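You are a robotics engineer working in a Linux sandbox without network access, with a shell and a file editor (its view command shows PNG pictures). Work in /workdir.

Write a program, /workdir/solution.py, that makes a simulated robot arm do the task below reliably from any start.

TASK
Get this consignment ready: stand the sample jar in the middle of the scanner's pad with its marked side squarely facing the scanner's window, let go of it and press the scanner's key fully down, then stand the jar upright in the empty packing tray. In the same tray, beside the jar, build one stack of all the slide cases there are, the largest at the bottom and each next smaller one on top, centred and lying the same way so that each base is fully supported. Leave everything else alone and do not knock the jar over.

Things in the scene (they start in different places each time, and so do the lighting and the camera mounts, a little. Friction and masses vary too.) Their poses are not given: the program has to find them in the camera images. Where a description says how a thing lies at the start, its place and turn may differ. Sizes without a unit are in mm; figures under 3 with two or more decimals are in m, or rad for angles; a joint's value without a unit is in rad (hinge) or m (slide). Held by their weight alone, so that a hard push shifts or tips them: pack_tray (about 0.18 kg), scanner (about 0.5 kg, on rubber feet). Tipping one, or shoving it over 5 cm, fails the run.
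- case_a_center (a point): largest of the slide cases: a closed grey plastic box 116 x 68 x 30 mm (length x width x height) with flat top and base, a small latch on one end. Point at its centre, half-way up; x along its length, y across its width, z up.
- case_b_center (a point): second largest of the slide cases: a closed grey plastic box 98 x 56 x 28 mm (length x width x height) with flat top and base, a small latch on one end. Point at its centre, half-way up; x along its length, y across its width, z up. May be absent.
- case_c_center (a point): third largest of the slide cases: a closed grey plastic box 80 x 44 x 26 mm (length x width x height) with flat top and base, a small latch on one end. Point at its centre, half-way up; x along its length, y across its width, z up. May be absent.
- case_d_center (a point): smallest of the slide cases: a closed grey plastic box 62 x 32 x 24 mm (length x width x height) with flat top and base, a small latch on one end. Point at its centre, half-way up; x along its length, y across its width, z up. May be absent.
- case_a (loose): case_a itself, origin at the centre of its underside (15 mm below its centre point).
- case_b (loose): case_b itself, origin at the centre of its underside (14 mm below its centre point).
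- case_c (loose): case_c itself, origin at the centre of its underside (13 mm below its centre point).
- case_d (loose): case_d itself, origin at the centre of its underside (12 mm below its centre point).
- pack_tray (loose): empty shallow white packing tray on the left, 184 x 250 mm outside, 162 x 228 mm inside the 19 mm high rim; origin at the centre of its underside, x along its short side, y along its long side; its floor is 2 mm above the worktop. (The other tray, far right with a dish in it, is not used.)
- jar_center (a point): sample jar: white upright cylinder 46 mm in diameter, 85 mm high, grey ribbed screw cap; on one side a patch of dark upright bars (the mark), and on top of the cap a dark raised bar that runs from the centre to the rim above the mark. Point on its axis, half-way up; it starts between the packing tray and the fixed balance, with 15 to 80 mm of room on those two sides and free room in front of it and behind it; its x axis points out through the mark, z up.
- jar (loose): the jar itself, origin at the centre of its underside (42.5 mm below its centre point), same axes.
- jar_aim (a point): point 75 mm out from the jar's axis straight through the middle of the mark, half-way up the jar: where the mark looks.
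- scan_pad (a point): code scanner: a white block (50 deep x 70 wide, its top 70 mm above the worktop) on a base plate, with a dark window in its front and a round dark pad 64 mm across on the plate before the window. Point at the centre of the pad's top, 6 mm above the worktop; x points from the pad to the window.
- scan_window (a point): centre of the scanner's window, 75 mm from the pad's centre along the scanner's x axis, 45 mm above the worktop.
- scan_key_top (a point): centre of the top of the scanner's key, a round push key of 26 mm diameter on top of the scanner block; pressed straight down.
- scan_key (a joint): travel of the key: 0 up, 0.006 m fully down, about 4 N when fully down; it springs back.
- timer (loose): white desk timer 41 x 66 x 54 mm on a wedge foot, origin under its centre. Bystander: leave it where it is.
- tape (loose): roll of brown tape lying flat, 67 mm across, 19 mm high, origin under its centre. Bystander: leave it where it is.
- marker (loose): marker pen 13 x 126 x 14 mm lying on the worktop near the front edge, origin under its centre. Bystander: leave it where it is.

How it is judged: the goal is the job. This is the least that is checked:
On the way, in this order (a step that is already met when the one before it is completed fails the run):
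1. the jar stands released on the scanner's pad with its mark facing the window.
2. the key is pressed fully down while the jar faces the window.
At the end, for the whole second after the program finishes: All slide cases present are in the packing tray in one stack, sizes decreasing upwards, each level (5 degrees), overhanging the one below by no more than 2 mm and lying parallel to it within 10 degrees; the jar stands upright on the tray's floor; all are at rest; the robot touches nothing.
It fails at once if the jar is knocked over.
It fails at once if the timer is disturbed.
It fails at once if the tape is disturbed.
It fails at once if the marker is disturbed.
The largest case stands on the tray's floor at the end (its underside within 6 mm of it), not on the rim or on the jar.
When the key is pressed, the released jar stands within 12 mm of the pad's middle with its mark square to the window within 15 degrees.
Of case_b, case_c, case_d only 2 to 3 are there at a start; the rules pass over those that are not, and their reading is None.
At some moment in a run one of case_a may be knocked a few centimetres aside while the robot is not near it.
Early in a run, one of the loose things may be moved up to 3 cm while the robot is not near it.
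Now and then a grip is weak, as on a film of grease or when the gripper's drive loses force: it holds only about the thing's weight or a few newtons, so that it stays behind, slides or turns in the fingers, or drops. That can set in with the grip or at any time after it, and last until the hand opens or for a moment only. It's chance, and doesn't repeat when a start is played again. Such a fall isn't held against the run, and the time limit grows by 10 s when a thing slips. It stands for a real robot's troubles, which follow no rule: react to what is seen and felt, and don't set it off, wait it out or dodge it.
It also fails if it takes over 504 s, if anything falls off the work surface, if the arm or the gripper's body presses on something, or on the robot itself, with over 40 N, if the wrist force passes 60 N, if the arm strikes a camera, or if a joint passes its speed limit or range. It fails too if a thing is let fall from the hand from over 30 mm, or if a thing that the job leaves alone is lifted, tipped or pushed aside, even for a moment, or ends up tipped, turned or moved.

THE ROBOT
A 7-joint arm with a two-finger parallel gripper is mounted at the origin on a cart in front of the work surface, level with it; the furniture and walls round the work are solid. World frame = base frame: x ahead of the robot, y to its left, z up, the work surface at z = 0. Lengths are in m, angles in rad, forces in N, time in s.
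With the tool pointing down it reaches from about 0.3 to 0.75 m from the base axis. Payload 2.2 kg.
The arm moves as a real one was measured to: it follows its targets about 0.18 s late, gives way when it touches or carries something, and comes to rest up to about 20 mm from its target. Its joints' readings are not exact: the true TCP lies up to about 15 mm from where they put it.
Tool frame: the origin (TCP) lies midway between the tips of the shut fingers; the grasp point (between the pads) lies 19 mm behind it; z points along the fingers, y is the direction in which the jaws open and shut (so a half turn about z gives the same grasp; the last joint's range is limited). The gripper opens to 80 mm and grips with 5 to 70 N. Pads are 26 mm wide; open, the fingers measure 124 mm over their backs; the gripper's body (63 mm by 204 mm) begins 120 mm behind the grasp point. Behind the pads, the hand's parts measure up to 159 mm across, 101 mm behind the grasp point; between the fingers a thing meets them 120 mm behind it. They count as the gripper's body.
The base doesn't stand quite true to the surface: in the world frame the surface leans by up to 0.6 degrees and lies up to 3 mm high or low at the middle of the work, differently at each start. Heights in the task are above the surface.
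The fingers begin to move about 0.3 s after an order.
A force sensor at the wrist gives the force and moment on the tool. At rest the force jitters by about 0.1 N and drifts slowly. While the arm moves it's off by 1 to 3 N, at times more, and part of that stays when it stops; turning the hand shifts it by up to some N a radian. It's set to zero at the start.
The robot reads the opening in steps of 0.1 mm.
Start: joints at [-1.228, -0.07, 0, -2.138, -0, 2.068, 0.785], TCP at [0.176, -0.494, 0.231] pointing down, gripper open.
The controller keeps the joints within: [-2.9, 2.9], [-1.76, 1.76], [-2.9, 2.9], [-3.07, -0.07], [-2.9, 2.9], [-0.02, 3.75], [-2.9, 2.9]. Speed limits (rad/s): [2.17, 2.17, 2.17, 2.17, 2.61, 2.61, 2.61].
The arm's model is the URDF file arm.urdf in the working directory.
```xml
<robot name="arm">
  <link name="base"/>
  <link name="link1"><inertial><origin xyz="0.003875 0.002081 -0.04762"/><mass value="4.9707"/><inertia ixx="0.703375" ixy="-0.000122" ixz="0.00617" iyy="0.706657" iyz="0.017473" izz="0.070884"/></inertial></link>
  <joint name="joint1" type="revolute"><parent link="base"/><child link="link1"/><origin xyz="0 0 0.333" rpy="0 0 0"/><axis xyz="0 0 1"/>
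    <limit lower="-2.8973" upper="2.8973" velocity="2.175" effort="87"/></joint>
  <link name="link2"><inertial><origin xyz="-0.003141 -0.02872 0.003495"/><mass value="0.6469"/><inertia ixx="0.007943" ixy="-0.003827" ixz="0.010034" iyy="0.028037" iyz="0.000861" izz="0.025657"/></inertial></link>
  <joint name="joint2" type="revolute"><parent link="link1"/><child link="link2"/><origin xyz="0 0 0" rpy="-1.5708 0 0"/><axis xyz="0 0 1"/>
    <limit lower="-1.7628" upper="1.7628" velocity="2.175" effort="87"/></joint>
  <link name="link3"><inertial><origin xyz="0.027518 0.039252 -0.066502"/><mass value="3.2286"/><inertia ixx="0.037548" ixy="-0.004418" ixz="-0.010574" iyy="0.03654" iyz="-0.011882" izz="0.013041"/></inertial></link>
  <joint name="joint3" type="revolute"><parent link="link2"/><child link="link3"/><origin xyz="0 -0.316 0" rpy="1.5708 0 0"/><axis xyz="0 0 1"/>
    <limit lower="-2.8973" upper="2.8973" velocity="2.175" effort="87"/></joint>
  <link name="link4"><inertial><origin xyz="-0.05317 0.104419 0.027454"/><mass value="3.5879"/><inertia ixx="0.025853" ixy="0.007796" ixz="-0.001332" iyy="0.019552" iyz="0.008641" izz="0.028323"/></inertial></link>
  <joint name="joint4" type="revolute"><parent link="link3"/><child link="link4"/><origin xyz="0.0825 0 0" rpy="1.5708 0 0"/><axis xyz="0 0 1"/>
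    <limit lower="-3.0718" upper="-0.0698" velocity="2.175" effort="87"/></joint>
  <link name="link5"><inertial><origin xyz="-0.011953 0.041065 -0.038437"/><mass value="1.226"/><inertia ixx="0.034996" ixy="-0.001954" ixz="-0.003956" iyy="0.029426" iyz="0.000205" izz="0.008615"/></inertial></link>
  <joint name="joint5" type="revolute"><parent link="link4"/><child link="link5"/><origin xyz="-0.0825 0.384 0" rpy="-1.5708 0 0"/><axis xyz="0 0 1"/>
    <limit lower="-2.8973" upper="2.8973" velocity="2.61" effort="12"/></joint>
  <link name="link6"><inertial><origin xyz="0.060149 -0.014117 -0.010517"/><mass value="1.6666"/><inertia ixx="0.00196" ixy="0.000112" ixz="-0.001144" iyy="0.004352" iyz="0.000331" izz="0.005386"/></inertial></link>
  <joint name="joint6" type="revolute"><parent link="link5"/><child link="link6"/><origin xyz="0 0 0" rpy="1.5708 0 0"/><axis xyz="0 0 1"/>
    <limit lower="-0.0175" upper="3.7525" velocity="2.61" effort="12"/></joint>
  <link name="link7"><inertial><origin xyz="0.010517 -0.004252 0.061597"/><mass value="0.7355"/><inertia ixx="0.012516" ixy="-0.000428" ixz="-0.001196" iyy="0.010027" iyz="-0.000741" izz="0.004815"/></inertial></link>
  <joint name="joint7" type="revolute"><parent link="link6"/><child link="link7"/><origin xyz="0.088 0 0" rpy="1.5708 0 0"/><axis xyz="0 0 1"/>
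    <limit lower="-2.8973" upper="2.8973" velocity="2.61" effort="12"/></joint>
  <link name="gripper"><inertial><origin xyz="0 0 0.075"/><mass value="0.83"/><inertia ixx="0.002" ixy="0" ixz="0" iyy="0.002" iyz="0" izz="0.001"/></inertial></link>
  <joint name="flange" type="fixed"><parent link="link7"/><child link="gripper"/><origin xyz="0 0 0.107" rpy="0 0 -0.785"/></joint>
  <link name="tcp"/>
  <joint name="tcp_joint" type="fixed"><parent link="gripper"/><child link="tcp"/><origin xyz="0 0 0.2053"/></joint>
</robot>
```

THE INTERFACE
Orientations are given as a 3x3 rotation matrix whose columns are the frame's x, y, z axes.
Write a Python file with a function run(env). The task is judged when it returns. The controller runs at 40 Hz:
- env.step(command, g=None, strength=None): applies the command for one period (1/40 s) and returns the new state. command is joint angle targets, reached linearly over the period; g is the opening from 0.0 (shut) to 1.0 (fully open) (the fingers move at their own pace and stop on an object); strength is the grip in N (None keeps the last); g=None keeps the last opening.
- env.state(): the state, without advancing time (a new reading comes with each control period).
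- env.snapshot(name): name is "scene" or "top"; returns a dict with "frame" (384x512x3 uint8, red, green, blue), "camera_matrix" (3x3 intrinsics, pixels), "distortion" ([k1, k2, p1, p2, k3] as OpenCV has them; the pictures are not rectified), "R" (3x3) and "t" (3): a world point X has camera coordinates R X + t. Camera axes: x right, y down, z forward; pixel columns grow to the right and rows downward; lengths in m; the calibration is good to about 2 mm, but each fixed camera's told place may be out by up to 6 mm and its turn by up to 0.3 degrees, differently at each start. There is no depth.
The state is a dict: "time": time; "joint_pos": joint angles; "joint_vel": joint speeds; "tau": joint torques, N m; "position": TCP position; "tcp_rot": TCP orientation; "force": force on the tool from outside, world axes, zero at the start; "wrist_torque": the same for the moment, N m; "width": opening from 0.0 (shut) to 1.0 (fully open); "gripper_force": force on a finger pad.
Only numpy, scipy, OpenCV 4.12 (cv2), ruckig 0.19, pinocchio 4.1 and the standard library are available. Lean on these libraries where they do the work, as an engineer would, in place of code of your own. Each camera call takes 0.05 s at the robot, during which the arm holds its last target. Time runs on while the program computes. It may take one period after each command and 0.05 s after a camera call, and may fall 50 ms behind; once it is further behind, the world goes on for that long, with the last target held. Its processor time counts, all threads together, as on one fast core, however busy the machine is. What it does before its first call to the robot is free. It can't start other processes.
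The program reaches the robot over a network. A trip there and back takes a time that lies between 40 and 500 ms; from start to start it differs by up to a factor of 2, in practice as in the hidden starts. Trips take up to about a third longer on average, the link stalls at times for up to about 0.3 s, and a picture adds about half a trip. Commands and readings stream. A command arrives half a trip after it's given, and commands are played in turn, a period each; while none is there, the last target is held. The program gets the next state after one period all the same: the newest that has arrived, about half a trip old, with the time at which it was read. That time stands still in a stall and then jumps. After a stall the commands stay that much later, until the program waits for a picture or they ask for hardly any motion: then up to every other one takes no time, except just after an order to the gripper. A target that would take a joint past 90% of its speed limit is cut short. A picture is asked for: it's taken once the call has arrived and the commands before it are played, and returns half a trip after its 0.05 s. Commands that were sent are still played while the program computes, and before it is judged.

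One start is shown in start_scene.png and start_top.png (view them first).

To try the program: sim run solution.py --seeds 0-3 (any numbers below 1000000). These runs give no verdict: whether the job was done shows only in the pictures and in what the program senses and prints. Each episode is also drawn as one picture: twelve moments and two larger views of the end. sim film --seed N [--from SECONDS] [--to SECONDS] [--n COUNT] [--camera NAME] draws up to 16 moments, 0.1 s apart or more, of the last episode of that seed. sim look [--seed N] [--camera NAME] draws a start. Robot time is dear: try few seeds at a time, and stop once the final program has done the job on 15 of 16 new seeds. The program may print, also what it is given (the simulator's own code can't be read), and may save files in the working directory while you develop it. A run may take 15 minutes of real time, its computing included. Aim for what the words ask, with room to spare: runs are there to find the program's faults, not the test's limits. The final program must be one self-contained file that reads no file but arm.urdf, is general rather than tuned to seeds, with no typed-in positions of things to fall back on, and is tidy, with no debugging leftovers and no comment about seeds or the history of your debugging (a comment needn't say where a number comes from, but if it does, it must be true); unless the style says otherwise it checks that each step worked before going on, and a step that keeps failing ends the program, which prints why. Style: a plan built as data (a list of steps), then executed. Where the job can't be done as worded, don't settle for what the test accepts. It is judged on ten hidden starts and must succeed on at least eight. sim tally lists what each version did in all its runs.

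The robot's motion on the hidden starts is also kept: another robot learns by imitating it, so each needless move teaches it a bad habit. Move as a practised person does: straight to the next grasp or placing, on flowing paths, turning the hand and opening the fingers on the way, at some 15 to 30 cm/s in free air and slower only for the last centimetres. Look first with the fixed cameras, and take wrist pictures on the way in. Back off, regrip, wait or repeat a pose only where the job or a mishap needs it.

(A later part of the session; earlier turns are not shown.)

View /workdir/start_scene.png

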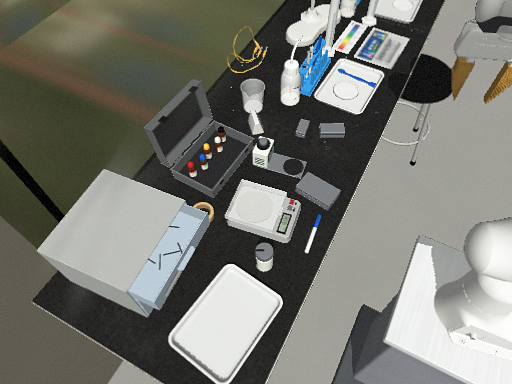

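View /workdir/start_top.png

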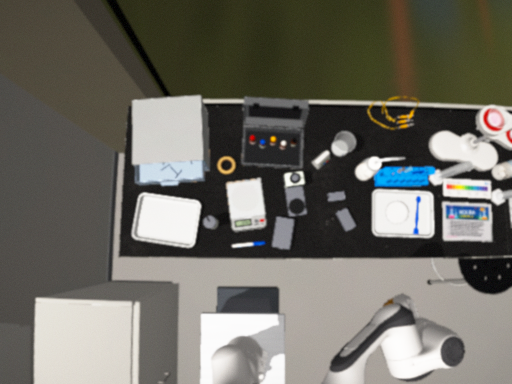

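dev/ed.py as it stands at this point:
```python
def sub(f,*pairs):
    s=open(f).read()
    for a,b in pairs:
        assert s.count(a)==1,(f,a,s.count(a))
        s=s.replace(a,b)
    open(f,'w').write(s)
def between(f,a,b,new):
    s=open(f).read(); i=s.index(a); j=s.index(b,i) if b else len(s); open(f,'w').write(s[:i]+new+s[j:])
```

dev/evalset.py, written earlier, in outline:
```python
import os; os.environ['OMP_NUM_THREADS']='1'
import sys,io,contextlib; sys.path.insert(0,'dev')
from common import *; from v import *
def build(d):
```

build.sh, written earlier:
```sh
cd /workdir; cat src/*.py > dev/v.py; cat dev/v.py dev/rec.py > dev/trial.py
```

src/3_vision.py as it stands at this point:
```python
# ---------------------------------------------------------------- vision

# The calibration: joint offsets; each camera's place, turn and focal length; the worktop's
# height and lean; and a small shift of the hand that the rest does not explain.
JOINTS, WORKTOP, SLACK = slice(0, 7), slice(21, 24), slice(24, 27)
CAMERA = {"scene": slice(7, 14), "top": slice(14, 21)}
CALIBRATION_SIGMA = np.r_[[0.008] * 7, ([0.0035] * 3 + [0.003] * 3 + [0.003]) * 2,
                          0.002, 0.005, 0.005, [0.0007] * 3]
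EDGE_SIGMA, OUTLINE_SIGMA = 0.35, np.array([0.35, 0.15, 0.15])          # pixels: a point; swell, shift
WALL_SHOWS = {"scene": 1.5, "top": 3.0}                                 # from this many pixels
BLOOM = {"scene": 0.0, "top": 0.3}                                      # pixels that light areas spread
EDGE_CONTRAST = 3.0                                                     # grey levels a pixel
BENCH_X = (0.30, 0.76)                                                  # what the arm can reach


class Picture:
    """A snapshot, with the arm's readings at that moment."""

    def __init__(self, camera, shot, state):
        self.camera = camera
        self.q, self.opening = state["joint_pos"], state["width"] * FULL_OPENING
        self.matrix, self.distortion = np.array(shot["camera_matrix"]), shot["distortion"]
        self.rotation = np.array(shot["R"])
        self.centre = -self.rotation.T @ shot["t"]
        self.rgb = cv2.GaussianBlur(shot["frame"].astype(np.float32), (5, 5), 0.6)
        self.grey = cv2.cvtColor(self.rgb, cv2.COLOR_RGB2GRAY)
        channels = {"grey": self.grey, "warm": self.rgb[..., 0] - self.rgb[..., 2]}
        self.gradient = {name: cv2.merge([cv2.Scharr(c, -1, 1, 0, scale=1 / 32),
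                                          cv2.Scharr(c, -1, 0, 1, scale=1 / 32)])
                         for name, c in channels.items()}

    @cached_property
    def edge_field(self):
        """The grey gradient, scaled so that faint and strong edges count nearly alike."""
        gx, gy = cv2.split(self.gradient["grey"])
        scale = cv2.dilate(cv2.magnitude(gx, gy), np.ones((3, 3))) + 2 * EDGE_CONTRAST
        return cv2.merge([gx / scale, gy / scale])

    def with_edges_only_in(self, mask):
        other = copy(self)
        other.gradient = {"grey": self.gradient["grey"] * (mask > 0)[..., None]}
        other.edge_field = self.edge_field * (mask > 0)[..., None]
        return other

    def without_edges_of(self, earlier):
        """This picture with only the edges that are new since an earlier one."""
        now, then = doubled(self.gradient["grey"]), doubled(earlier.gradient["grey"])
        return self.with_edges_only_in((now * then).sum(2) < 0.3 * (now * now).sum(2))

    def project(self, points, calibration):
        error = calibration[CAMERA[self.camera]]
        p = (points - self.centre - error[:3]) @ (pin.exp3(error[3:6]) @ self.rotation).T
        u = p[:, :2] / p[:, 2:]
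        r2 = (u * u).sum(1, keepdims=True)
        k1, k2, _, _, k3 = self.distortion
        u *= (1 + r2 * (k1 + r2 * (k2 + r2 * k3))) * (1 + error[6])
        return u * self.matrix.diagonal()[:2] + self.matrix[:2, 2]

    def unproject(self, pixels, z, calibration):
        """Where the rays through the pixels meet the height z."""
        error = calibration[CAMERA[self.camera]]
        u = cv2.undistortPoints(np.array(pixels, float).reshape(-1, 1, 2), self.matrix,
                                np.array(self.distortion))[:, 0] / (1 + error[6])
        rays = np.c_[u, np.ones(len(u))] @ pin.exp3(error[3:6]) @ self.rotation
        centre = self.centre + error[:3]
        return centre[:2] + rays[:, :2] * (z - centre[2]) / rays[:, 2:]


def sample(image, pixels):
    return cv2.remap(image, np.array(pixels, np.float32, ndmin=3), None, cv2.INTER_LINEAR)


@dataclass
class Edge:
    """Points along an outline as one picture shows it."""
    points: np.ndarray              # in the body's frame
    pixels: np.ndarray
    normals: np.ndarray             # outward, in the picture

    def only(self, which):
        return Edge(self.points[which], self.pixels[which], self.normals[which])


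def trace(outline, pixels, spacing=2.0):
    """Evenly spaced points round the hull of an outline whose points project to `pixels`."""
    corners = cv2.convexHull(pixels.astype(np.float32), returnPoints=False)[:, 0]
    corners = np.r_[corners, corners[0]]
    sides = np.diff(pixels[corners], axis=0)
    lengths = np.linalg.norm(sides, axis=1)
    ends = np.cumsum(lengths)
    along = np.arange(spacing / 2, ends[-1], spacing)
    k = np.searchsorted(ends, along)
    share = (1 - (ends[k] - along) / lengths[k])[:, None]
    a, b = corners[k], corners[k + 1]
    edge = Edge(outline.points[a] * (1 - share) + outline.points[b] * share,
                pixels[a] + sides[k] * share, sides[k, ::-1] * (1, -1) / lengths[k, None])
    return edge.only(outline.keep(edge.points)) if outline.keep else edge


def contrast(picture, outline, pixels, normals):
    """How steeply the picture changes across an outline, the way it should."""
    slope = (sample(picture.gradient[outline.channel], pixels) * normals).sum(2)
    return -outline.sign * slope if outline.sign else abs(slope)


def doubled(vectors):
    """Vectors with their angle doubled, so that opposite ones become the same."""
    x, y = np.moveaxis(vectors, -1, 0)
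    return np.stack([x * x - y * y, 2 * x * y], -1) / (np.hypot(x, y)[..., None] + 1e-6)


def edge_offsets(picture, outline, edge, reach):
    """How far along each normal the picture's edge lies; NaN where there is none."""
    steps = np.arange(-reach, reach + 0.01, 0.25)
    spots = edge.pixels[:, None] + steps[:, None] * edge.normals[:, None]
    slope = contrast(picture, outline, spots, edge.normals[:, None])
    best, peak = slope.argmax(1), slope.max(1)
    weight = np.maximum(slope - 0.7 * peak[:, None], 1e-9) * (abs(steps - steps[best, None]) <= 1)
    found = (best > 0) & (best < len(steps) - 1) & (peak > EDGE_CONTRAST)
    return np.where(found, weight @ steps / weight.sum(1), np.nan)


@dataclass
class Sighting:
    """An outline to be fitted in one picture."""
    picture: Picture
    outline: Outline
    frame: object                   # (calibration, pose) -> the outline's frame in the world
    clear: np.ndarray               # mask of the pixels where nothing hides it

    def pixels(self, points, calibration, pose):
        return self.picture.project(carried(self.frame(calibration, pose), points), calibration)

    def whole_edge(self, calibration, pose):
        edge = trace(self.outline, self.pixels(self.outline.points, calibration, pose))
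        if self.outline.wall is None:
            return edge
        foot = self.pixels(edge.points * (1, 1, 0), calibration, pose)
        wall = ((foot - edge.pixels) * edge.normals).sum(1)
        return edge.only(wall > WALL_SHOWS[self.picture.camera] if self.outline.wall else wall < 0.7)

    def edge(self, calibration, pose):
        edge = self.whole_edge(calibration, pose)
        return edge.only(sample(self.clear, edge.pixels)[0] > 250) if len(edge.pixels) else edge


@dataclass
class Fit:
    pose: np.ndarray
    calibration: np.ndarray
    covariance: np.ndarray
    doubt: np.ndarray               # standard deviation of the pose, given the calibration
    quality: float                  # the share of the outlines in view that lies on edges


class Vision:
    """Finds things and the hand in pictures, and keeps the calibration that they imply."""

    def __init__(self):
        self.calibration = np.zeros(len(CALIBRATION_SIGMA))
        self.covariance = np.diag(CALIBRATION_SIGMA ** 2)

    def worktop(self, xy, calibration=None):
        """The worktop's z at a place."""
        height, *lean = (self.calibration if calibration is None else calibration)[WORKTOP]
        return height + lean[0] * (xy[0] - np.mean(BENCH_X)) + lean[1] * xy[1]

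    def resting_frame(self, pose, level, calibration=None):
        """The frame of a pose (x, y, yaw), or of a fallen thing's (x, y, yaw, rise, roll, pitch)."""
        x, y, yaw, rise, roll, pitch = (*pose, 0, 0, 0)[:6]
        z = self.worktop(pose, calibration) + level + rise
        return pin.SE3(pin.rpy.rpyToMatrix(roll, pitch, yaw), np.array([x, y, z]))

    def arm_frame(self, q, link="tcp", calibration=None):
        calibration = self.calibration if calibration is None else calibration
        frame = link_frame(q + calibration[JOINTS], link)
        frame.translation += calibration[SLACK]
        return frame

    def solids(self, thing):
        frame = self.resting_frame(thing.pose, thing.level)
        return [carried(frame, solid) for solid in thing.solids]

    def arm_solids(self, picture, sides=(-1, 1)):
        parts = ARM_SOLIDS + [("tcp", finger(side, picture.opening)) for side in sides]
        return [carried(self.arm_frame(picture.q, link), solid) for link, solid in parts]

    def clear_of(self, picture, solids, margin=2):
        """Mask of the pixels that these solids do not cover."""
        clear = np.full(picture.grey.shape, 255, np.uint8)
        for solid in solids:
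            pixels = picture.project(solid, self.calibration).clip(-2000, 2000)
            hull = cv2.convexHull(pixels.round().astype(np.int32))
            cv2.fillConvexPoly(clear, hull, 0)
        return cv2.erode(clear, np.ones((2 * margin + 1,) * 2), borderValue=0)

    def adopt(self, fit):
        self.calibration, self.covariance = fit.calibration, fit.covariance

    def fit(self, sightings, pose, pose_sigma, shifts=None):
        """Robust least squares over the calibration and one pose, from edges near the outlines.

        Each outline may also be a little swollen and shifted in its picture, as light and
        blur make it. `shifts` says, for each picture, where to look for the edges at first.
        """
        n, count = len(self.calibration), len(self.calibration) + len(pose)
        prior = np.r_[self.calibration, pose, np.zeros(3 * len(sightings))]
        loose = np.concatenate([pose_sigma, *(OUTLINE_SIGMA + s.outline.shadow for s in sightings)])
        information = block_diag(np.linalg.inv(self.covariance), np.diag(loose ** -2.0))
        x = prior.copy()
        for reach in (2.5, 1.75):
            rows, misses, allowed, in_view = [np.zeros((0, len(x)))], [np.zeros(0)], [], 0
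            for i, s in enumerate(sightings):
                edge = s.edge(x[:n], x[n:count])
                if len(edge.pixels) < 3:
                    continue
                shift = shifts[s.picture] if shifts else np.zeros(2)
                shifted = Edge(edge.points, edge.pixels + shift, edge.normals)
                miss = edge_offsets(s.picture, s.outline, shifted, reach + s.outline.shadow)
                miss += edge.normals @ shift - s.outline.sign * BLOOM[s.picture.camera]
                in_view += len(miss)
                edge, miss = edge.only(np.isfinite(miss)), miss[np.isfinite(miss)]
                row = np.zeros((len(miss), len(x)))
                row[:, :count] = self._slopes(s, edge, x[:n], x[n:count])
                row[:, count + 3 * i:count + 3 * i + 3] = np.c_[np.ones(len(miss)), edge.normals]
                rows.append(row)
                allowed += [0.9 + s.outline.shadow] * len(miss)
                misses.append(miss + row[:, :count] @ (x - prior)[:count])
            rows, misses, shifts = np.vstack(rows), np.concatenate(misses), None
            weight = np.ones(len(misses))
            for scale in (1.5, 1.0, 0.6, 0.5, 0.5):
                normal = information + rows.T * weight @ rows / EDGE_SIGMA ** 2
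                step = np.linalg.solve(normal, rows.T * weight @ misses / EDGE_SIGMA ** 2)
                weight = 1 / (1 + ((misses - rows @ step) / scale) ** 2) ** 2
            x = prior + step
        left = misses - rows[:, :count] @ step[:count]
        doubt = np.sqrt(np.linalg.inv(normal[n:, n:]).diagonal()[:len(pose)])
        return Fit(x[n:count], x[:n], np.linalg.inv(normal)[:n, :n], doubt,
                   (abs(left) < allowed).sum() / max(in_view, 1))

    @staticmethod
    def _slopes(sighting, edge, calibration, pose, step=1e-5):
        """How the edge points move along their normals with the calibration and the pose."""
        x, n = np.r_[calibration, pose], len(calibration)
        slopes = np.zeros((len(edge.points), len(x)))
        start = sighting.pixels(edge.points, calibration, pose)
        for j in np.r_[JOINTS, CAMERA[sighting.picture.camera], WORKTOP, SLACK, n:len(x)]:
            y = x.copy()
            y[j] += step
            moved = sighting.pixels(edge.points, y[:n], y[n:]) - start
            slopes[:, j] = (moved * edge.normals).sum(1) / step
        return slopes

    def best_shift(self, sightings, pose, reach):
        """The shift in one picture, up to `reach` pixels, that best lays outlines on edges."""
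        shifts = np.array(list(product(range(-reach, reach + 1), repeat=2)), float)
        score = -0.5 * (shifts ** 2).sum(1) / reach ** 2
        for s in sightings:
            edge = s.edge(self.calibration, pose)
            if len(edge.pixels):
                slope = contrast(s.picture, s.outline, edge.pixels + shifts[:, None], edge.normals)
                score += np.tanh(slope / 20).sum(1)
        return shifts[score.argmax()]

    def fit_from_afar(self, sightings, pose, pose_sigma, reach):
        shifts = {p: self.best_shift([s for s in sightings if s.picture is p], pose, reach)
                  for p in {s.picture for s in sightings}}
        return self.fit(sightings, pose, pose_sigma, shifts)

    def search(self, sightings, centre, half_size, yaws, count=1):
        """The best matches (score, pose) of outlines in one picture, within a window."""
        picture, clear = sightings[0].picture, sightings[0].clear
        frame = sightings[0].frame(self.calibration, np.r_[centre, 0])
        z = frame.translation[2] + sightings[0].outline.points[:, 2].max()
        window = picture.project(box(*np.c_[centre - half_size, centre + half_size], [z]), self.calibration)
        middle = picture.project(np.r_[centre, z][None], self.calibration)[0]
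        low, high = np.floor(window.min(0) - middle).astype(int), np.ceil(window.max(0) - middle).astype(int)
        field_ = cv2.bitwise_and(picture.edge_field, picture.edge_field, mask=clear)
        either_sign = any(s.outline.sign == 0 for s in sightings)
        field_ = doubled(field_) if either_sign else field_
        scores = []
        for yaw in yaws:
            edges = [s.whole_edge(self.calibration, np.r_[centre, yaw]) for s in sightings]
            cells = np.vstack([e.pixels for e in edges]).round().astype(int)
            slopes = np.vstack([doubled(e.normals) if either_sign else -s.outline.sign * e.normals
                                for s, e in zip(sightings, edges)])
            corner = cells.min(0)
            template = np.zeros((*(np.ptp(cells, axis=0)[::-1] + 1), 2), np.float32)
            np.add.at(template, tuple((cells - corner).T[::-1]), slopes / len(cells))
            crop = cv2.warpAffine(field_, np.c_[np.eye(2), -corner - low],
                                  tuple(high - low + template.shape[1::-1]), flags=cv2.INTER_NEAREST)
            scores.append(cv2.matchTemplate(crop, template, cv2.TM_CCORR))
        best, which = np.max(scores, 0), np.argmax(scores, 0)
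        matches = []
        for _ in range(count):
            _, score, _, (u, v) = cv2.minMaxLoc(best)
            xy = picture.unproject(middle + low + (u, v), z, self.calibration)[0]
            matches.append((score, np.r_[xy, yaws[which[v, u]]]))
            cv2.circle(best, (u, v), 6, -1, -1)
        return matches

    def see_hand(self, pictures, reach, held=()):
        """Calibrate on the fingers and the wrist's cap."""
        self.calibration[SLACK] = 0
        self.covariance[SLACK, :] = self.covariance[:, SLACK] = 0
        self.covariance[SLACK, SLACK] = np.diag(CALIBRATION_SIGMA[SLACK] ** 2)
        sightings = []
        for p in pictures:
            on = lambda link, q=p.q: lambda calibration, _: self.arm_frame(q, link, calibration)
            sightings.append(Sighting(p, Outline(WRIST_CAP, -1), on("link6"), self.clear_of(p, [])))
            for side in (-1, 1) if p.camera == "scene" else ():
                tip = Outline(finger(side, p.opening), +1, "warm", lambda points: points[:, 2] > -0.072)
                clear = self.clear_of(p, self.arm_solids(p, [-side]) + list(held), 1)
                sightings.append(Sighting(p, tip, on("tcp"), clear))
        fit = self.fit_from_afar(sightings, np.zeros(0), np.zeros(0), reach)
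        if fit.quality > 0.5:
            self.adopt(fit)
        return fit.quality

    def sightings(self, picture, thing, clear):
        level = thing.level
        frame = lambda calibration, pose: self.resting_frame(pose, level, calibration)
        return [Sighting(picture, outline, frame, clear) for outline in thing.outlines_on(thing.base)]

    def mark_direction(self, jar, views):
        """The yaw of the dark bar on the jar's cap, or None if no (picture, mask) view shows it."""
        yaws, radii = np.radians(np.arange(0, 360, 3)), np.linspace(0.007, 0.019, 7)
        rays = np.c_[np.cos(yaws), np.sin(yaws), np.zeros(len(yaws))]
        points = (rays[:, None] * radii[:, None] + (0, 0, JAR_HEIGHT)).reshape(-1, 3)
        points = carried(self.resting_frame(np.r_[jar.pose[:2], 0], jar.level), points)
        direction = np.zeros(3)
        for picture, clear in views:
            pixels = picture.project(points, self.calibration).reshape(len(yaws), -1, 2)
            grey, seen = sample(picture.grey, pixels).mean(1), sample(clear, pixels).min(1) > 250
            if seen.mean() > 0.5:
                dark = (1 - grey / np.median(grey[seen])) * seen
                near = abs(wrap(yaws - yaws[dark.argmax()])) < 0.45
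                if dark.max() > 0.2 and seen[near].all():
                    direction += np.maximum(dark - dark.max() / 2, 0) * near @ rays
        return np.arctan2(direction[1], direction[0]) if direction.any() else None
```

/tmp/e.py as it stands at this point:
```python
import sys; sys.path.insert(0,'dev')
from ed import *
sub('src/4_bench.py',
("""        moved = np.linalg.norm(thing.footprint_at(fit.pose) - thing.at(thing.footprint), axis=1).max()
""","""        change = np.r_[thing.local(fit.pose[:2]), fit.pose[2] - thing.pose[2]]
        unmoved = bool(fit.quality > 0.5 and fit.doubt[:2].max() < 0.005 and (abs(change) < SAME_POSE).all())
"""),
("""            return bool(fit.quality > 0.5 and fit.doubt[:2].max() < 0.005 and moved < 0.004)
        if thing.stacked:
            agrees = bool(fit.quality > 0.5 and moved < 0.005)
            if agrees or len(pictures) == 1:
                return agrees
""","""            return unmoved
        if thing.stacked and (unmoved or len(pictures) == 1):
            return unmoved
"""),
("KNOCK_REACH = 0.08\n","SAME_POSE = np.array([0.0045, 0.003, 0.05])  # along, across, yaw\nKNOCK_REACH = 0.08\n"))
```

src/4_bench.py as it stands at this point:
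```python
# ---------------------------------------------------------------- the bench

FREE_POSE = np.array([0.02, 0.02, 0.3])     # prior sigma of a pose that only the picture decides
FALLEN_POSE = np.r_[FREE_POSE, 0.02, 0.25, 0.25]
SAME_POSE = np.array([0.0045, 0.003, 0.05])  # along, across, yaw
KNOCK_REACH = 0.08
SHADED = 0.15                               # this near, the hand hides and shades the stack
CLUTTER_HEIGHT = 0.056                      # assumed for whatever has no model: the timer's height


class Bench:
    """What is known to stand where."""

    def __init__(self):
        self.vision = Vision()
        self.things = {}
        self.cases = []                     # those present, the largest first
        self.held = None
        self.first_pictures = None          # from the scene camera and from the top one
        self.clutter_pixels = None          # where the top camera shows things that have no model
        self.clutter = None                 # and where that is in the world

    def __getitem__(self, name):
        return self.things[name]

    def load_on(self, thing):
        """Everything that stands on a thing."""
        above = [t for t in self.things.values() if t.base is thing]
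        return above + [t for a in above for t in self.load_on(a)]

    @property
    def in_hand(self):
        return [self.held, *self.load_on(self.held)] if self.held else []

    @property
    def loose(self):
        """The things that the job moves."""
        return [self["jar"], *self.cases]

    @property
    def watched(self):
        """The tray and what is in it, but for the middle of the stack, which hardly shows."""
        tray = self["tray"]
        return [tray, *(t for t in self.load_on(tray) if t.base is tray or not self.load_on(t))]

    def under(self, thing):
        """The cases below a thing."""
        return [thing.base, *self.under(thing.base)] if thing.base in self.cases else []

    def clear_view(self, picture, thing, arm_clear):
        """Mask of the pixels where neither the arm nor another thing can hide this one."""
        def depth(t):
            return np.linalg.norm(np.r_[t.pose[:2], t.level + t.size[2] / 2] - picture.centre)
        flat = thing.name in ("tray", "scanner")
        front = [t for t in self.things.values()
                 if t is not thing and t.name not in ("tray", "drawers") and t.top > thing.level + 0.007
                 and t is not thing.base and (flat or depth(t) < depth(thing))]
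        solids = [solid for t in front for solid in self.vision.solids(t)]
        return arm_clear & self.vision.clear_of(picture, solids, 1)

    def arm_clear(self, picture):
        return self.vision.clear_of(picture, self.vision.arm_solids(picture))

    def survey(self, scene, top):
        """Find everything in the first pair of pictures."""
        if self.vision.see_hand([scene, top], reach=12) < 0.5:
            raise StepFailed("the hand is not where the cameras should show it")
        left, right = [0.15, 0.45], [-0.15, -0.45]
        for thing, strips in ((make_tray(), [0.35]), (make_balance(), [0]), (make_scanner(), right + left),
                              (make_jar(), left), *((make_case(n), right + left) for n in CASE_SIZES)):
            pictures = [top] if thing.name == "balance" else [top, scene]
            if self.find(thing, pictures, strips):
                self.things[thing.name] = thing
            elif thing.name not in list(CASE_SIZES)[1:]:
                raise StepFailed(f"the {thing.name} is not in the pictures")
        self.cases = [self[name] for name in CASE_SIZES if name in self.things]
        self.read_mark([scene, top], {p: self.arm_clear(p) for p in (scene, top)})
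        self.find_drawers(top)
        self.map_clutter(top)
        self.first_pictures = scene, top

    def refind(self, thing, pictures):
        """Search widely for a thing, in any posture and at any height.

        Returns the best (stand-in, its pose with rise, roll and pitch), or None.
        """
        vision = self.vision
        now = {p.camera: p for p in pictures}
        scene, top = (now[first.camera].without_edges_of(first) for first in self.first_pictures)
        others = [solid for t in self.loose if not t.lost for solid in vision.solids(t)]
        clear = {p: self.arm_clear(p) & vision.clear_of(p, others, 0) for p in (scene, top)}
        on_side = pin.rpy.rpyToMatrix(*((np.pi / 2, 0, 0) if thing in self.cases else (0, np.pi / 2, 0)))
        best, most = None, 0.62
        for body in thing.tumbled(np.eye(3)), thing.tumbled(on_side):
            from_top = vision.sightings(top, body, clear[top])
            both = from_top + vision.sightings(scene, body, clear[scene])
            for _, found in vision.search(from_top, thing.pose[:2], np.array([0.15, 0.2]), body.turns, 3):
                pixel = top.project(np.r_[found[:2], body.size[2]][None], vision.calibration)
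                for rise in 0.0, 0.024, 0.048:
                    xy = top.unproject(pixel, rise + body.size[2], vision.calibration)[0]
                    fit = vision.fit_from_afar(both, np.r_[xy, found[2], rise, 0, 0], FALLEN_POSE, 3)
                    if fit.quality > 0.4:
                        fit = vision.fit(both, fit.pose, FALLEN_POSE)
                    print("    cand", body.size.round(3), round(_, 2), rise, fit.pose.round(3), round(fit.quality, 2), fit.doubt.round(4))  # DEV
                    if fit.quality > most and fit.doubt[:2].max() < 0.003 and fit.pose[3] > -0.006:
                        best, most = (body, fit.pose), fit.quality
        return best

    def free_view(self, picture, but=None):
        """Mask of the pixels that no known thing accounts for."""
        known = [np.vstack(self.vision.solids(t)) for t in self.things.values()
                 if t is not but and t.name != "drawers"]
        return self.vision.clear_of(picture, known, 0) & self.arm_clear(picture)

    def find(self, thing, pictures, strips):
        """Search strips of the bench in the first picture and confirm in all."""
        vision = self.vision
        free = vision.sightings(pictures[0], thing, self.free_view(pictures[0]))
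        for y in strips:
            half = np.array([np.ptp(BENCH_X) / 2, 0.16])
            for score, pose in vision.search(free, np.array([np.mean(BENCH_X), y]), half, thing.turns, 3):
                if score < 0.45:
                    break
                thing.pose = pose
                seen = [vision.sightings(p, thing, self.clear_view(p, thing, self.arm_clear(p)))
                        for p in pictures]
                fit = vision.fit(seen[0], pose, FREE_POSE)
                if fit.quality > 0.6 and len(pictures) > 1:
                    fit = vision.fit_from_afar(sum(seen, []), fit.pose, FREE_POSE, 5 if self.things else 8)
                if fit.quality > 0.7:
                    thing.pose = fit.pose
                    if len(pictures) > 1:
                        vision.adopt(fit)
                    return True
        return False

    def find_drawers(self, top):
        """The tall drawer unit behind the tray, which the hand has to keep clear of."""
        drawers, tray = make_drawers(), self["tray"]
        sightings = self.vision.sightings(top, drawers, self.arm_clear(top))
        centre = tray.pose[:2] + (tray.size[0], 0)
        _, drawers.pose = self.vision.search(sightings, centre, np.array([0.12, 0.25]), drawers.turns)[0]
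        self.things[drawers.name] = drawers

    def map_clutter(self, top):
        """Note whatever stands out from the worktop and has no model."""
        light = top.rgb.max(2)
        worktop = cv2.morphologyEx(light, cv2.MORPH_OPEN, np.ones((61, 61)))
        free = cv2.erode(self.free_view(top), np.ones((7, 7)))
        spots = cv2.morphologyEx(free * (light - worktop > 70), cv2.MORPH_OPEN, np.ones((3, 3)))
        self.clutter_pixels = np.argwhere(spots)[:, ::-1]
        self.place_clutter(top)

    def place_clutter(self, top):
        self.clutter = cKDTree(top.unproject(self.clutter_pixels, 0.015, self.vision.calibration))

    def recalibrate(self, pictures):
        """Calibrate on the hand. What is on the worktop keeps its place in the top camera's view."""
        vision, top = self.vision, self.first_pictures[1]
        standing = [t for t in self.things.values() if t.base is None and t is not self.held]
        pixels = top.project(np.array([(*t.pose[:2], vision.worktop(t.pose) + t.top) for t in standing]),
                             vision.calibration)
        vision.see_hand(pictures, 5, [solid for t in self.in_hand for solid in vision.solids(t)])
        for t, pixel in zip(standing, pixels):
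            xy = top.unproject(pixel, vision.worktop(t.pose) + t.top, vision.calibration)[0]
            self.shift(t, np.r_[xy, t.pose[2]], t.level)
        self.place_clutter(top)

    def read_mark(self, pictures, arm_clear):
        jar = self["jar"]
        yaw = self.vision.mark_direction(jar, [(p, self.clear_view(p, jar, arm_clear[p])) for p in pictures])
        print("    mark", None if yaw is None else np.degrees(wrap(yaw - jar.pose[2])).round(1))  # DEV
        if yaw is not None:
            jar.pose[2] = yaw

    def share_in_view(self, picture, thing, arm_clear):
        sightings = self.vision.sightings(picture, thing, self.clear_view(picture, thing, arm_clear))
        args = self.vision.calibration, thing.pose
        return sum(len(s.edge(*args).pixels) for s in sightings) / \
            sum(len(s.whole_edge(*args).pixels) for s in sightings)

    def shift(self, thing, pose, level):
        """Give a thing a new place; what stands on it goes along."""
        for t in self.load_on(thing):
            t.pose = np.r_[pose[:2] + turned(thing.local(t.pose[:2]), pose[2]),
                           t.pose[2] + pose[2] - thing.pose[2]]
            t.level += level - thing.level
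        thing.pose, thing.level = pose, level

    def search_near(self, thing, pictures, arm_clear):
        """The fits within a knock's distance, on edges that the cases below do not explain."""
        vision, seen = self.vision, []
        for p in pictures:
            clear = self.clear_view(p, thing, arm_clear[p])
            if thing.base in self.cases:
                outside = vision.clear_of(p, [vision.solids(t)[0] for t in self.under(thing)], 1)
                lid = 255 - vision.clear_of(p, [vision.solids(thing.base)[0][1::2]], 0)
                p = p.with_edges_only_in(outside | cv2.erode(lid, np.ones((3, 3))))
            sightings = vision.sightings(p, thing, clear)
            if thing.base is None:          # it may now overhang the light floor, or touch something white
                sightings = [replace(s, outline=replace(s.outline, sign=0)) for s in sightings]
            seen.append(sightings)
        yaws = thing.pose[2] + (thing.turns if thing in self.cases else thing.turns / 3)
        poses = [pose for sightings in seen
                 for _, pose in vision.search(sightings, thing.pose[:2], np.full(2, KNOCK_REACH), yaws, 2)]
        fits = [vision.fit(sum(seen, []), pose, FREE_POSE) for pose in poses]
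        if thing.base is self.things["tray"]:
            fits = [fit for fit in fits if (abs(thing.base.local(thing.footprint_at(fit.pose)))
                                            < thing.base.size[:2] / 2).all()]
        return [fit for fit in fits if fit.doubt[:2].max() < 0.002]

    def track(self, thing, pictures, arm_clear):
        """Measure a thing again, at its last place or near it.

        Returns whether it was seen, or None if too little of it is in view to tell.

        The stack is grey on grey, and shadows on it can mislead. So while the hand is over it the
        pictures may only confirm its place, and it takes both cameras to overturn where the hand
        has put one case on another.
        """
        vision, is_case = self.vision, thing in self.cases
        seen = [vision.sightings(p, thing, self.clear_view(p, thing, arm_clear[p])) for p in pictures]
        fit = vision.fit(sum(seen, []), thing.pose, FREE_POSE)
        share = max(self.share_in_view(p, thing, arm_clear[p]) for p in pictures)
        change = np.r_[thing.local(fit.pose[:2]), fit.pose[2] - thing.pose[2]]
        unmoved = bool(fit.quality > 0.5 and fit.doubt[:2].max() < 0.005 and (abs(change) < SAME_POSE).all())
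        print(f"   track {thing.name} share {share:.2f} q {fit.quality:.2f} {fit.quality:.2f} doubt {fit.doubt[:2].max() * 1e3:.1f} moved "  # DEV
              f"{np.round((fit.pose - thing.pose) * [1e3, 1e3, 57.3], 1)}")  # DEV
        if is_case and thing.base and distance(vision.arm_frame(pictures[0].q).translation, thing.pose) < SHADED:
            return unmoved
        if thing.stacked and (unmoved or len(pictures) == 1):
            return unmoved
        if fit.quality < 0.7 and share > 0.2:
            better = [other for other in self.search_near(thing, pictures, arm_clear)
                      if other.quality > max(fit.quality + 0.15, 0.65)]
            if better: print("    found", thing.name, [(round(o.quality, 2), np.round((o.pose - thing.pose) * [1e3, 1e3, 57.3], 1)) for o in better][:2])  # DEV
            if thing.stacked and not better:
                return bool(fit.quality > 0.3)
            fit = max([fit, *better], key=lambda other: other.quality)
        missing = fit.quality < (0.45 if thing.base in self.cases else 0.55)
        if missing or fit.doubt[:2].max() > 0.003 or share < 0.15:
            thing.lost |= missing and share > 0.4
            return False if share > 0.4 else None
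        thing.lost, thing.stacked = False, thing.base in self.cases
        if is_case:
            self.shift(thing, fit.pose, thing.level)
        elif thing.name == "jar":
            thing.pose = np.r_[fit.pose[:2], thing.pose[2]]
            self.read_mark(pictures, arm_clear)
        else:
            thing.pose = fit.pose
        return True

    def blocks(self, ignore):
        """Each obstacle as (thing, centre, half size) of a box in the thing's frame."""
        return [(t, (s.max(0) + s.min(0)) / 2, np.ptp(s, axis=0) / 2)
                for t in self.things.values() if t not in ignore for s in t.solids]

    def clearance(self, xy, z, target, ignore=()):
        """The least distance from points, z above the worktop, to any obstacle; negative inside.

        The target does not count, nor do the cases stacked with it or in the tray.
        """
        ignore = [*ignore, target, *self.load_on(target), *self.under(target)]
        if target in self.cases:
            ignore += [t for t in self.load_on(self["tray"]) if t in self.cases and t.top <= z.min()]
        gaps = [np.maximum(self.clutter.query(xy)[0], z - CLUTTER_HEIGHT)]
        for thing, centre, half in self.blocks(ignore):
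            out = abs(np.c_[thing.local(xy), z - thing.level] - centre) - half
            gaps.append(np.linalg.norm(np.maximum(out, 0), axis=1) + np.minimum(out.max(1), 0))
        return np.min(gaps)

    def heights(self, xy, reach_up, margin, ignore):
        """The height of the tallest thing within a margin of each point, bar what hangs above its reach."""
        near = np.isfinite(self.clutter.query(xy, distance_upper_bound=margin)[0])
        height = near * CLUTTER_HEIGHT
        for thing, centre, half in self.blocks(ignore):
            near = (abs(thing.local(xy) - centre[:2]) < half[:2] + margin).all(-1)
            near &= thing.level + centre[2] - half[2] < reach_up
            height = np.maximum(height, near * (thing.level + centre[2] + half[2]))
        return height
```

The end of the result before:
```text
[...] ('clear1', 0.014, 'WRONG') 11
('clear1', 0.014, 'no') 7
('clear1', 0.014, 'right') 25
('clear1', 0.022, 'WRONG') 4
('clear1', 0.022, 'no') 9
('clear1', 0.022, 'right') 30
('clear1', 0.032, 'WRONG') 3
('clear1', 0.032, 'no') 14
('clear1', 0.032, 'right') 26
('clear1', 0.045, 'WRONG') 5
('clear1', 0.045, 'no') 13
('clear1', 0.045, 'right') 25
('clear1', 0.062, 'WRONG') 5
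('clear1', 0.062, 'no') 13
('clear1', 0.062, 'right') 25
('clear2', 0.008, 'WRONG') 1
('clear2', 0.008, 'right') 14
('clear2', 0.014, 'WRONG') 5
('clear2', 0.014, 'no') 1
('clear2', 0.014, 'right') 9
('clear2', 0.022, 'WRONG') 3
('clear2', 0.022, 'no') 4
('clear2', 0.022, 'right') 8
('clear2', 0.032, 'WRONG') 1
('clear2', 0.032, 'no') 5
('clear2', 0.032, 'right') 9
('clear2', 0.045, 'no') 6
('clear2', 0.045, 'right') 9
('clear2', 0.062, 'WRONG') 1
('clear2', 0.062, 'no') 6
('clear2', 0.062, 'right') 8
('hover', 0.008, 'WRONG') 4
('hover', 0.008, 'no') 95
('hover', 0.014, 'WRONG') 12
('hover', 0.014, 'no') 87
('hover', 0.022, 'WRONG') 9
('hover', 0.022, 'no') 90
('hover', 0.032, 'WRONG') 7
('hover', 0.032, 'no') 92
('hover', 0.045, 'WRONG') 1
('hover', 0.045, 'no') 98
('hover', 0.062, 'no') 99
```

```bash
cd /workdir; cat > /tmp/e.py <<'EOF'
import sys; sys.path.insert(0,'dev')
from ed import *
sub('src/3_vision.py',
("""        field_ = cv2.bitwise_and(picture.edge_field, picture.edge_field, mask=clear)
        either_sign = any(s.outline.sign == 0 for s in sightings)
        field_ = doubled(field_) if either_sign else field_
""","""        field = cv2.bitwise_and(picture.edge_field, picture.edge_field, mask=clear)
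        either_sign = any(s.outline.sign == 0 for s in sightings)
        field = np.dstack([field, doubled(field)]) if either_sign else field
"""),
("""            slopes = np.vstack([doubled(e.normals) if either_sign else -s.outline.sign * e.normals
                                for s, e in zip(sightings, edges)])
""","""            slopes = np.vstack([np.c_[-s.outline.sign * e.normals, (s.outline.sign == 0) * doubled(e.normals)]
                                for s, e in zip(sightings, edges)])[:, :field.shape[2]]
"""),
("+ 1), 2), np.float32)","+ 1), field.shape[2]), np.float32)"),
("cv2.warpAffine(field_,","cv2.warpAffine(field,"),
("    def mark_direction(self",'''    def stack_sightings(self, picture, stack, clear):
        """The outlines that a stack of things, the lowest first, shows as one body."""
        frames = [self.resting_frame(t.pose, t.level) for t in stack]

        def part(k, outline, uncovered):
            def keep(points):
                shows = sample(uncovered, picture.project(carried(frames[k], points), self.calibration))[0] > 250
                return shows & outline.keep(points) if outline.keep else shows

            def frame(calibration, pose):
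                return self.resting_frame(pose, stack[0].level, calibration) * frames[0].actInv(frames[k])
            return Sighting(picture, replace(outline, keep=keep), frame, clear)
        masks = [self.clear_of(picture, [self.solids(t)[0] for t in stack[k + 1:]], 0) for k in range(len(stack))]
        return [part(k, outline, masks[k]) for k, t in enumerate(stack) for outline in t.outlines_on(t.base)]

    def mark_direction(self'''))
sub('src/4_bench.py',
("    def search_near(self",'''    def locate_stack(self, picture, arm_clear, count=1):
        """Roughly where the stack is. It is sought whole, as one case's edges look much like the next one's."""
        bottom = self.cases[0]
        stack = [bottom, *self.load_on(bottom)]
        others = [solid for t in self.loose if t not in stack for solid in self.vision.solids(t)]
        clear = arm_clear & self.vision.clear_of(picture, others, 1)
        return self.vision.search(self.vision.stack_sightings(picture, stack, clear), bottom.pose[:2],
                                  np.full(2, KNOCK_REACH), bottom.pose[2] + degrees(21, 3), count)

    def search_near(self'''))
EOF
python3 /tmp/e.py; sh build.sh; cat > dev/evalloc.py <<'EOF'
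import sys; sys.path.insert(0,'dev')
from evalset import *
import time
rng=np.random.default_rng(0); T=[]
for i,d in enumerate(D):
    if 78<=i<=95 or i==103: continue
    b,P,C=build(d); a=b['case_a']; hover=distance(b.vision.arm_frame(P[0].q).translation,a.pose)<SHADED
    if not hover: run1(b,b['tray'],P,C); run1(b,a,P,C)
    true=a.pose.copy(); tray=b['tray']; p=[p for p in P if p.camera=='scene'][0]; out=[]
    for mag in (0,0.014,0.032,0.06):
        for _ in range(200):
            ang=rng.uniform(0,6.283); pose=true+np.r_[mag*np.cos(ang),mag*np.sin(ang),rng.normal()*mag*1.5]
            if (abs(tray.local(a.footprint_at(pose)))<TRAY_INSIDE/2+0.01).all(): break
        b.shift(a,pose,a.level); t0=time.process_time(); m=b.locate_stack(p,C[p],2); T.append(time.process_time()-t0)
        e=(m[0][1]-true)*[1e3,1e3,57.3]; out.append('%s%3.0f%3.0f%3.0f %.2f/%.2f'%('X' if abs(e).max()>5 else ' ',*e,m[0][0],m[1][0]))
        b.shift(a,true,a.level)
    print('%3d'%i,'H' if hover else 'c',len(b.load_on(a)),' | '.join(out))
print(np.mean(T))
EOF
python3 dev/evalloc.py
```

```text
  0 c 0   -0  0  0 0.52/0.38 |   -1 -1  0 0.48/0.32 |    1  1  1 0.51/0.34 |    1  1 -0 0.56/0.37
  1 H 0    2  1  0 0.32/0.30 |    2 -2 -0 0.31/0.29 | X-20  3  1 0.34/0.34 | X-12 74  1 0.38/0.34
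  2 c 1   -0  0  0 0.47/0.33 |    0  2 -1 0.45/0.32 |   -0  0  1 0.43/0.27 |   -0  2 -0 0.44/0.29
  3 H 1   -0  0  0 0.44/0.29 |   -0 -1 -1 0.40/0.30 |   -0 -0 -1 0.36/0.26 |    2 -0  1 0.42/0.28
  4 c 2   -0  0  0 0.51/0.30 |   -1 -0  1 0.47/0.30 |    0 -1  1 0.46/0.27 |    2 -1  0 0.48/0.31
  5 c 2   -0  0  0 0.53/0.31 |    1  0  1 0.49/0.30 |    1 -0  1 0.49/0.29 |    3 -2 -3 0.42/0.28
  6 c 0   -0  0  0 0.72/0.47 |   -1 -0  1 0.61/0.52 |   -2  0  1 0.69/0.52 |   -0 -1  1 0.59/0.41
  7 H 0   -0  0  0 0.44/0.35 |   -0  1  2 0.41/0.32 |    1  0  1 0.38/0.33 | X-18  1  2 0.34/0.33
  8 c 1   -0  0  0 0.61/0.43 |    1 -1  0 0.65/0.45 |   -1 -1 -1 0.59/0.41 |    3 -2  0 0.48/0.38
  9 H 1   -0  0  0 0.44/0.35 |    2 -0 -1 0.38/0.35 |    2 -2 -0 0.37/0.32 |   -0  0  2 0.35/0.27
 10 c 2    0 -0  0 0.61/0.41 |    3 -1 -1 0.54/0.37 |    1 -2  1 0.55/0.36 |    0 -3  1 0.49/0.31
 11 c 2    0 -0  0 0.61/0.41 |   -0 -1  0 0.60/0.39 |    1  0  1 0.63/0.39 |    3 -3  0 0.44/0.33
 12 c 0   -0  0  0 0.73/0.53 |   -1  0  1 0.65/0.50 |   -1  1  1 0.67/0.50 |   -1 -2  2 0.48/0.40
 13 H 0   -0  0  0 0.41/0.34 |    1 -1  2 0.38/0.31 |    3 -1 -1 0.39/0.35 |    3 -1  1 0.41/0.38
 14 c 1   -0  0  0 0.64/0.41 |    1  0  0 0.61/0.39 |   -2  2 -1 0.57/0.38 |    1 -1  0 0.55/0.37
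 15 H 1 X-33 -2  0 0.22/0.21 | X-36 -2 -1 0.23/0.22 | X-34 -1 -3 0.23/0.21 | X-34 -4 -1 0.23/0.21
 16 c 2   -0  0  0 0.60/0.36 |   -2  1  1 0.54/0.38 |    0 -2  0 0.59/0.34 |    1 -2  0 0.52/0.33
 17 H 2   -0  0  0 0.24/0.21 |   -1  2  0 0.26/0.23 |    2 -1  0 0.24/0.21 |    2 -1  1 0.22/0.20
 18 c 3   -0  0  0 0.59/0.37 |   -1 -0  1 0.57/0.37 |   -2  0  1 0.55/0.37 |   -1 -3  0 0.47/0.34
 19 c 3   -0  0  0 0.59/0.37 |   -0 -1  2 0.59/0.37 |    1 -2  1 0.52/0.38 |   -0 -2  0 0.50/0.34
 20 c 0   -0  0  0 0.73/0.54 |   -1 -0  1 0.73/0.50 |   -0 -1  0 0.73/0.56 |    2 -1  1 0.51/0.39
 21 H 0   -0  0  0 0.43/0.38 |    1  0  1 0.45/0.38 |    2 -1  2 0.42/0.36 |    4 -3 -0 0.41/0.41
 22 c 1   -0  0  0 0.68/0.45 |    0  0 -0 0.63/0.47 |    0 -2  0 0.60/0.43 |    0 -2  2 0.56/0.44
 23 H 1   -1 -3  0 0.28/0.26 |   -2 -3  0 0.28/0.26 |   -2 -3 -0 0.28/0.25 | X-29 -8  1 0.23/0.23
 24 c 2   -0  0  0 0.51/0.37 |   -1  0  2 0.50/0.38 |   -0  1  1 0.50/0.38 |   -0 -2 -1 0.53/0.43
 25 H 2   -1 -3  0 0.27/0.24 |   -1 -1  3 0.26/0.22 |   -3 -3 -2 0.26/0.24 | X  2 -5 -1 0.28/0.24
 26 c 3   -0  0  0 0.47/0.34 |   -1  0  1 0.49/0.34 |    1  0  1 0.51/0.38 |    2 -2  0 0.52/0.40
 27 c 3   -1  2  0 0.47/0.31 |    2  1  2 0.44/0.34 |   -3  3  1 0.42/0.32 |    1 -1  0 0.50/0.39
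 28 c 0   -0  0  0 0.66/0.49 |    1  1  0 0.64/0.47 |    1  1  1 0.56/0.46 |    1  2  1 0.51/0.43
 29 H 0    2  1  0 0.29/0.26 |    2 -0 -3 0.30/0.24 |    2 -0 -3 0.28/0.25 | X  7139 -1 0.34/0.28
 30 c 1   -0  0  0 0.62/0.39 |   -1  1 -0 0.61/0.37 |   -0  0  1 0.57/0.38 |    0 -1  3 0.47/0.36
 31 H 1 X-32 -3  0 0.19/0.18 | X 34155 -1 0.18/0.18 | X  7152 -3 0.25/0.25 | X  7151  0 0.25/0.23
 32 c 0   -0  0  0 0.75/0.47 |   -1  0  1 0.68/0.43 |    0  1  0 0.66/0.46 |   -1  0 -0 0.67/0.42
 33 H 0   -0  0  0 0.26/0.22 |   -2 -0 -1 0.26/0.24 | X 71131 -3 0.34/0.24 | X 69132 -4 0.35/0.25
 34 c 1   -0  0  0 0.63/0.39 |    1 -0  1 0.60/0.38 |    1 -1  0 0.57/0.37 |    0  4 -0 0.60/0.42
 35 c 1   -0  0  0 0.63/0.39 |   -0 -1  0 0.58/0.36 |    1 -0  0 0.59/0.36 |    2  1 -1 0.60/0.42
 36 H 1   -0  0  0 0.30/0.22 |   -0  1  0 0.29/0.22 |    1 -2 -1 0.27/0.20 |    1 -0 -2 0.27/0.22
 37 c 2   -0  0  0 0.61/0.34 |   -1  1  0 0.59/0.34 |   -2  2 -1 0.57/0.33 |    1  2 -1 0.53/0.34
 38 c 2   -0  0  0 0.61/0.34 |    0  1  1 0.60/0.37 |   -1  2 -1 0.58/0.35 |    1  0 -0 0.53/0.32
 39 c 0   -0  0  0 0.73/0.53 |   -1  0 -1 0.68/0.47 |    1  0  1 0.61/0.48 |   -0  0 -0 0.55/0.38
 40 H 0    2  1  0 0.37/0.30 |    4 -1 -0 0.33/0.32 |    5 -1 -1 0.34/0.30 | X-19 -0  2 0.31/0.30
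 41 c 1   -0  0  0 0.64/0.39 |   -0  0  2 0.61/0.40 |   -0 -1  1 0.57/0.38 |    1 -1 -0 0.49/0.33
 42 H 1    2  1  0 0.19/0.18 | X 31147 -2 0.20/0.19 | X-36  4 -1 0.20/0.18 | X-32  1  3 0.17/0.17
 43 c 2   -0  0  0 0.56/0.35 |   -1 -0 -1 0.57/0.35 |   -1 -1 -0 0.52/0.34 |   -0 -3  2 0.47/0.35
 44 H 2    2  1  3 0.22/0.19 |    2 -1 -0 0.21/0.18 |   -1  2 -1 0.23/0.22 |    2  1  4 0.16/0.16
 45 c 3   -0  0  0 0.53/0.36 |   -1  1 -1 0.56/0.37 |    1 -2 -0 0.50/0.33 |   -2 -3  2 0.41/0.33
 46 c 3   -0  0  0 0.53/0.36 |   -2 -0 -0 0.60/0.40 |   -1  1 -1 0.56/0.38 |   -1 -3  1 0.42/0.32
 47 c 0   -0  0  0 0.71/0.51 |   -1  1 -1 0.70/0.51 |    1 -1 -0 0.65/0.52 |   -0 -0  0 0.55/0.47
 48 H 0 X-21 71  0 0.25/0.24 | X-20 71 -0 0.25/0.24 | X-21 70  2 0.26/0.25 | X-18 74  0 0.30/0.27
 49 c 1   -0  0  0 0.65/0.43 |   -2  1 -0 0.65/0.46 |   -0 -1  1 0.60/0.45 |   -0 -1 -0 0.51/0.38
 50 c 1   -0  0  0 0.65/0.42 |   -2  0  0 0.59/0.42 |   -1 -1  1 0.62/0.39 |   -0 -1 -0 0.45/0.35
 51 H 1 X-33 72  0 0.19/0.18 | X-34 72 -0 0.21/0.18 | X-22 72  0 0.20/0.19 | X-33 70 -1 0.20/0.19
 52 c 2   -0  0  0 0.60/0.38 |    0  1  1 0.56/0.36 |   -1  0  1 0.51/0.34 |    1 -1 -0 0.45/0.29
 53 c 2   -0  0  0 0.63/0.36 |    1 -0 -1 0.56/0.36 |    0  0 -1 0.57/0.37 |    1  0 -1 0.45/0.29
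 54 c 2   -0  0  0 0.63/0.36 |   -1  0 -2 0.55/0.34 |    2 -1 -0 0.54/0.35 |    1 -2 -0 0.49/0.29
 55 c 0   -0  0  0 0.69/0.52 |   -1 -1  0 0.69/0.55 |   -1 -1  2 0.61/0.43 |    3 -2  0 0.45/0.43
 56 H 0   -0  0  0 0.43/0.39 |    1  0 -2 0.43/0.36 |    0 -0 -1 0.44/0.33 |    2 -1 -1 0.40/0.34
 57 c 0   -0  0  0 0.50/0.39 |   -0 -1  1 0.45/0.44 |   -0 -0 -1 0.46/0.44 |    2 -2  0 0.42/0.39
 58 c 1   -0  0  0 0.65/0.41 |    2 -1 -1 0.59/0.41 |    0 -1  1 0.63/0.45 |   -0 -2  1 0.52/0.35
 59 H 1    2  1  0 0.25/0.24 | X 24151 -0 0.26/0.25 | X 26151 -1 0.25/0.24 | X 32150 -0 0.25/0.24
 60 c 2   -0  0  0 0.52/0.39 |    0 -2 -1 0.47/0.37 |   -2  1 -1 0.52/0.35 |    2 -2 -0 0.46/0.35
 61 c 2   -2 -1  0 0.56/0.41 |   -3 -0  0 0.53/0.38 |   -3 -1 -0 0.62/0.45 |   -0 -2 -0 0.50/0.36
 62 c 0    0 -0  0 0.62/0.47 |   -1 -1 -1 0.59/0.48 |   -0 -1 -1 0.60/0.47 | X-21 -0  1 0.37/0.35
 63 H 0    4 -1  0 0.41/0.33 | X-20  2 -1 0.37/0.37 | X-20  1  1 0.35/0.35 | X-10140 -0 0.35/0.34
 64 c 1    0 -0  0 0.42/0.28 |   -1 -0 -1 0.40/0.28 |   -1 -0  0 0.43/0.31 | X 11 -4  0 0.34/0.30
 65 H 1 X-58  5  0 0.26/0.25 | X-58  6  0 0.27/0.25 | X-56  5  1 0.26/0.26 | X 23128 -2 0.26/0.23
 66 H 1    0 -0  0 0.29/0.28 |    1  1  1 0.29/0.26 |    1 -1 -2 0.27/0.26 | X-40  3  1 0.25/0.22
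 67 H 2    0 -0  0 0.26/0.25 |    1  1  2 0.26/0.24 |    2 -1  0 0.25/0.24 |    0  0 -4 0.24/0.21
 68 c 2    0 -0  0 0.53/0.35 |   -1  0  1 0.50/0.38 |    2  1 -1 0.48/0.36 |    3 -3  1 0.41/0.30
 69 H 2   -0  0  0 0.34/0.26 |   -1 -0  0 0.29/0.24 |   -1  1 -0 0.33/0.25 |    2 -2  1 0.27/0.21
 70 H 2   -0  0  0 0.35/0.26 |   -0  2  2 0.31/0.24 |    3 -2  1 0.29/0.27 |    2 -3 -1 0.26/0.21
 71 c 3    0 -0  0 0.49/0.32 |   -1 -0  1 0.47/0.31 |    1  1 -1 0.47/0.34 |    1 -3  1 0.41/0.28
 72 c 3    0 -0  0 0.50/0.34 |    1 -0 -1 0.46/0.36 |    2 -1  2 0.48/0.31 |    2 -3  2 0.42/0.28
 73 c 0   -0  0  0 0.69/0.46 |   -1 -0 -1 0.69/0.52 |    1 -0 -1 0.57/0.45 |   -1 -0  4 0.42/0.39
 74 H 0   -0  0  0 0.34/0.31 |   -0  1  1 0.34/0.32 |    0  1 -0 0.40/0.30 |    2 -1  0 0.33/0.32
 75 c 1   -0  0  0 0.49/0.27 |   -2  0  0 0.45/0.30 |   -1  0  0 0.46/0.28 |    1 -0  2 0.37/0.25
 76 H 1 X 33136 -3 0.20/0.18 | X 34149 -3 0.25/0.22 | X 33148 -3 0.23/0.20 | X 40146 -3 0.22/0.19
 77 c 2   -0  0  0 0.40/0.24 |    0  0 -1 0.42/0.26 |    2 -1 -0 0.39/0.26 |    2  0  1 0.35/0.24
 96 c 0    0 -0  0 0.70/0.45 |   -0 -1  1 0.62/0.47 |   -0 -0 -1 0.67/0.43 |    1  2 -4 0.55/0.40
 97 c 0    0 -0  0 0.69/0.47 |    1  0  1 0.61/0.49 |   -1 -0 -1 0.66/0.47 |    1  1 -3 0.58/0.39
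 98 c 0    0 -0  0 0.70/0.47 |    1  0 -0 0.65/0.50 |   -0  1  1 0.67/0.50 |    3  3 -3 0.51/0.39
 99 c 0   -0  0  0 0.63/0.34 |   -2 -0 -0 0.58/0.37 |    2  0 -1 0.47/0.33 |    1 -0  1 0.48/0.29
100 c 0   -0  0  0 0.71/0.48 |   -1  0  0 0.65/0.49 |   -0 -1 -1 0.68/0.51 |   -0 -0  2 0.55/0.41
101 H 0    1 -2  0 0.36/0.31 |   -1 -0  1 0.36/0.32 |    1 -1  1 0.42/0.32 |    3 -4  2 0.32/0.31
102 c 0   -0  0  0 0.57/0.38 |    0 -1  0 0.53/0.41 |    1 -0  2 0.47/0.39 |   -1 -1  1 0.47/0.39
104 c 0   -0  0  0 0.64/0.42 |   -0  1  0 0.65/0.42 |    1 -0  2 0.60/0.42 |    1 -1  1 0.55/0.41
0.08561924161337213
```

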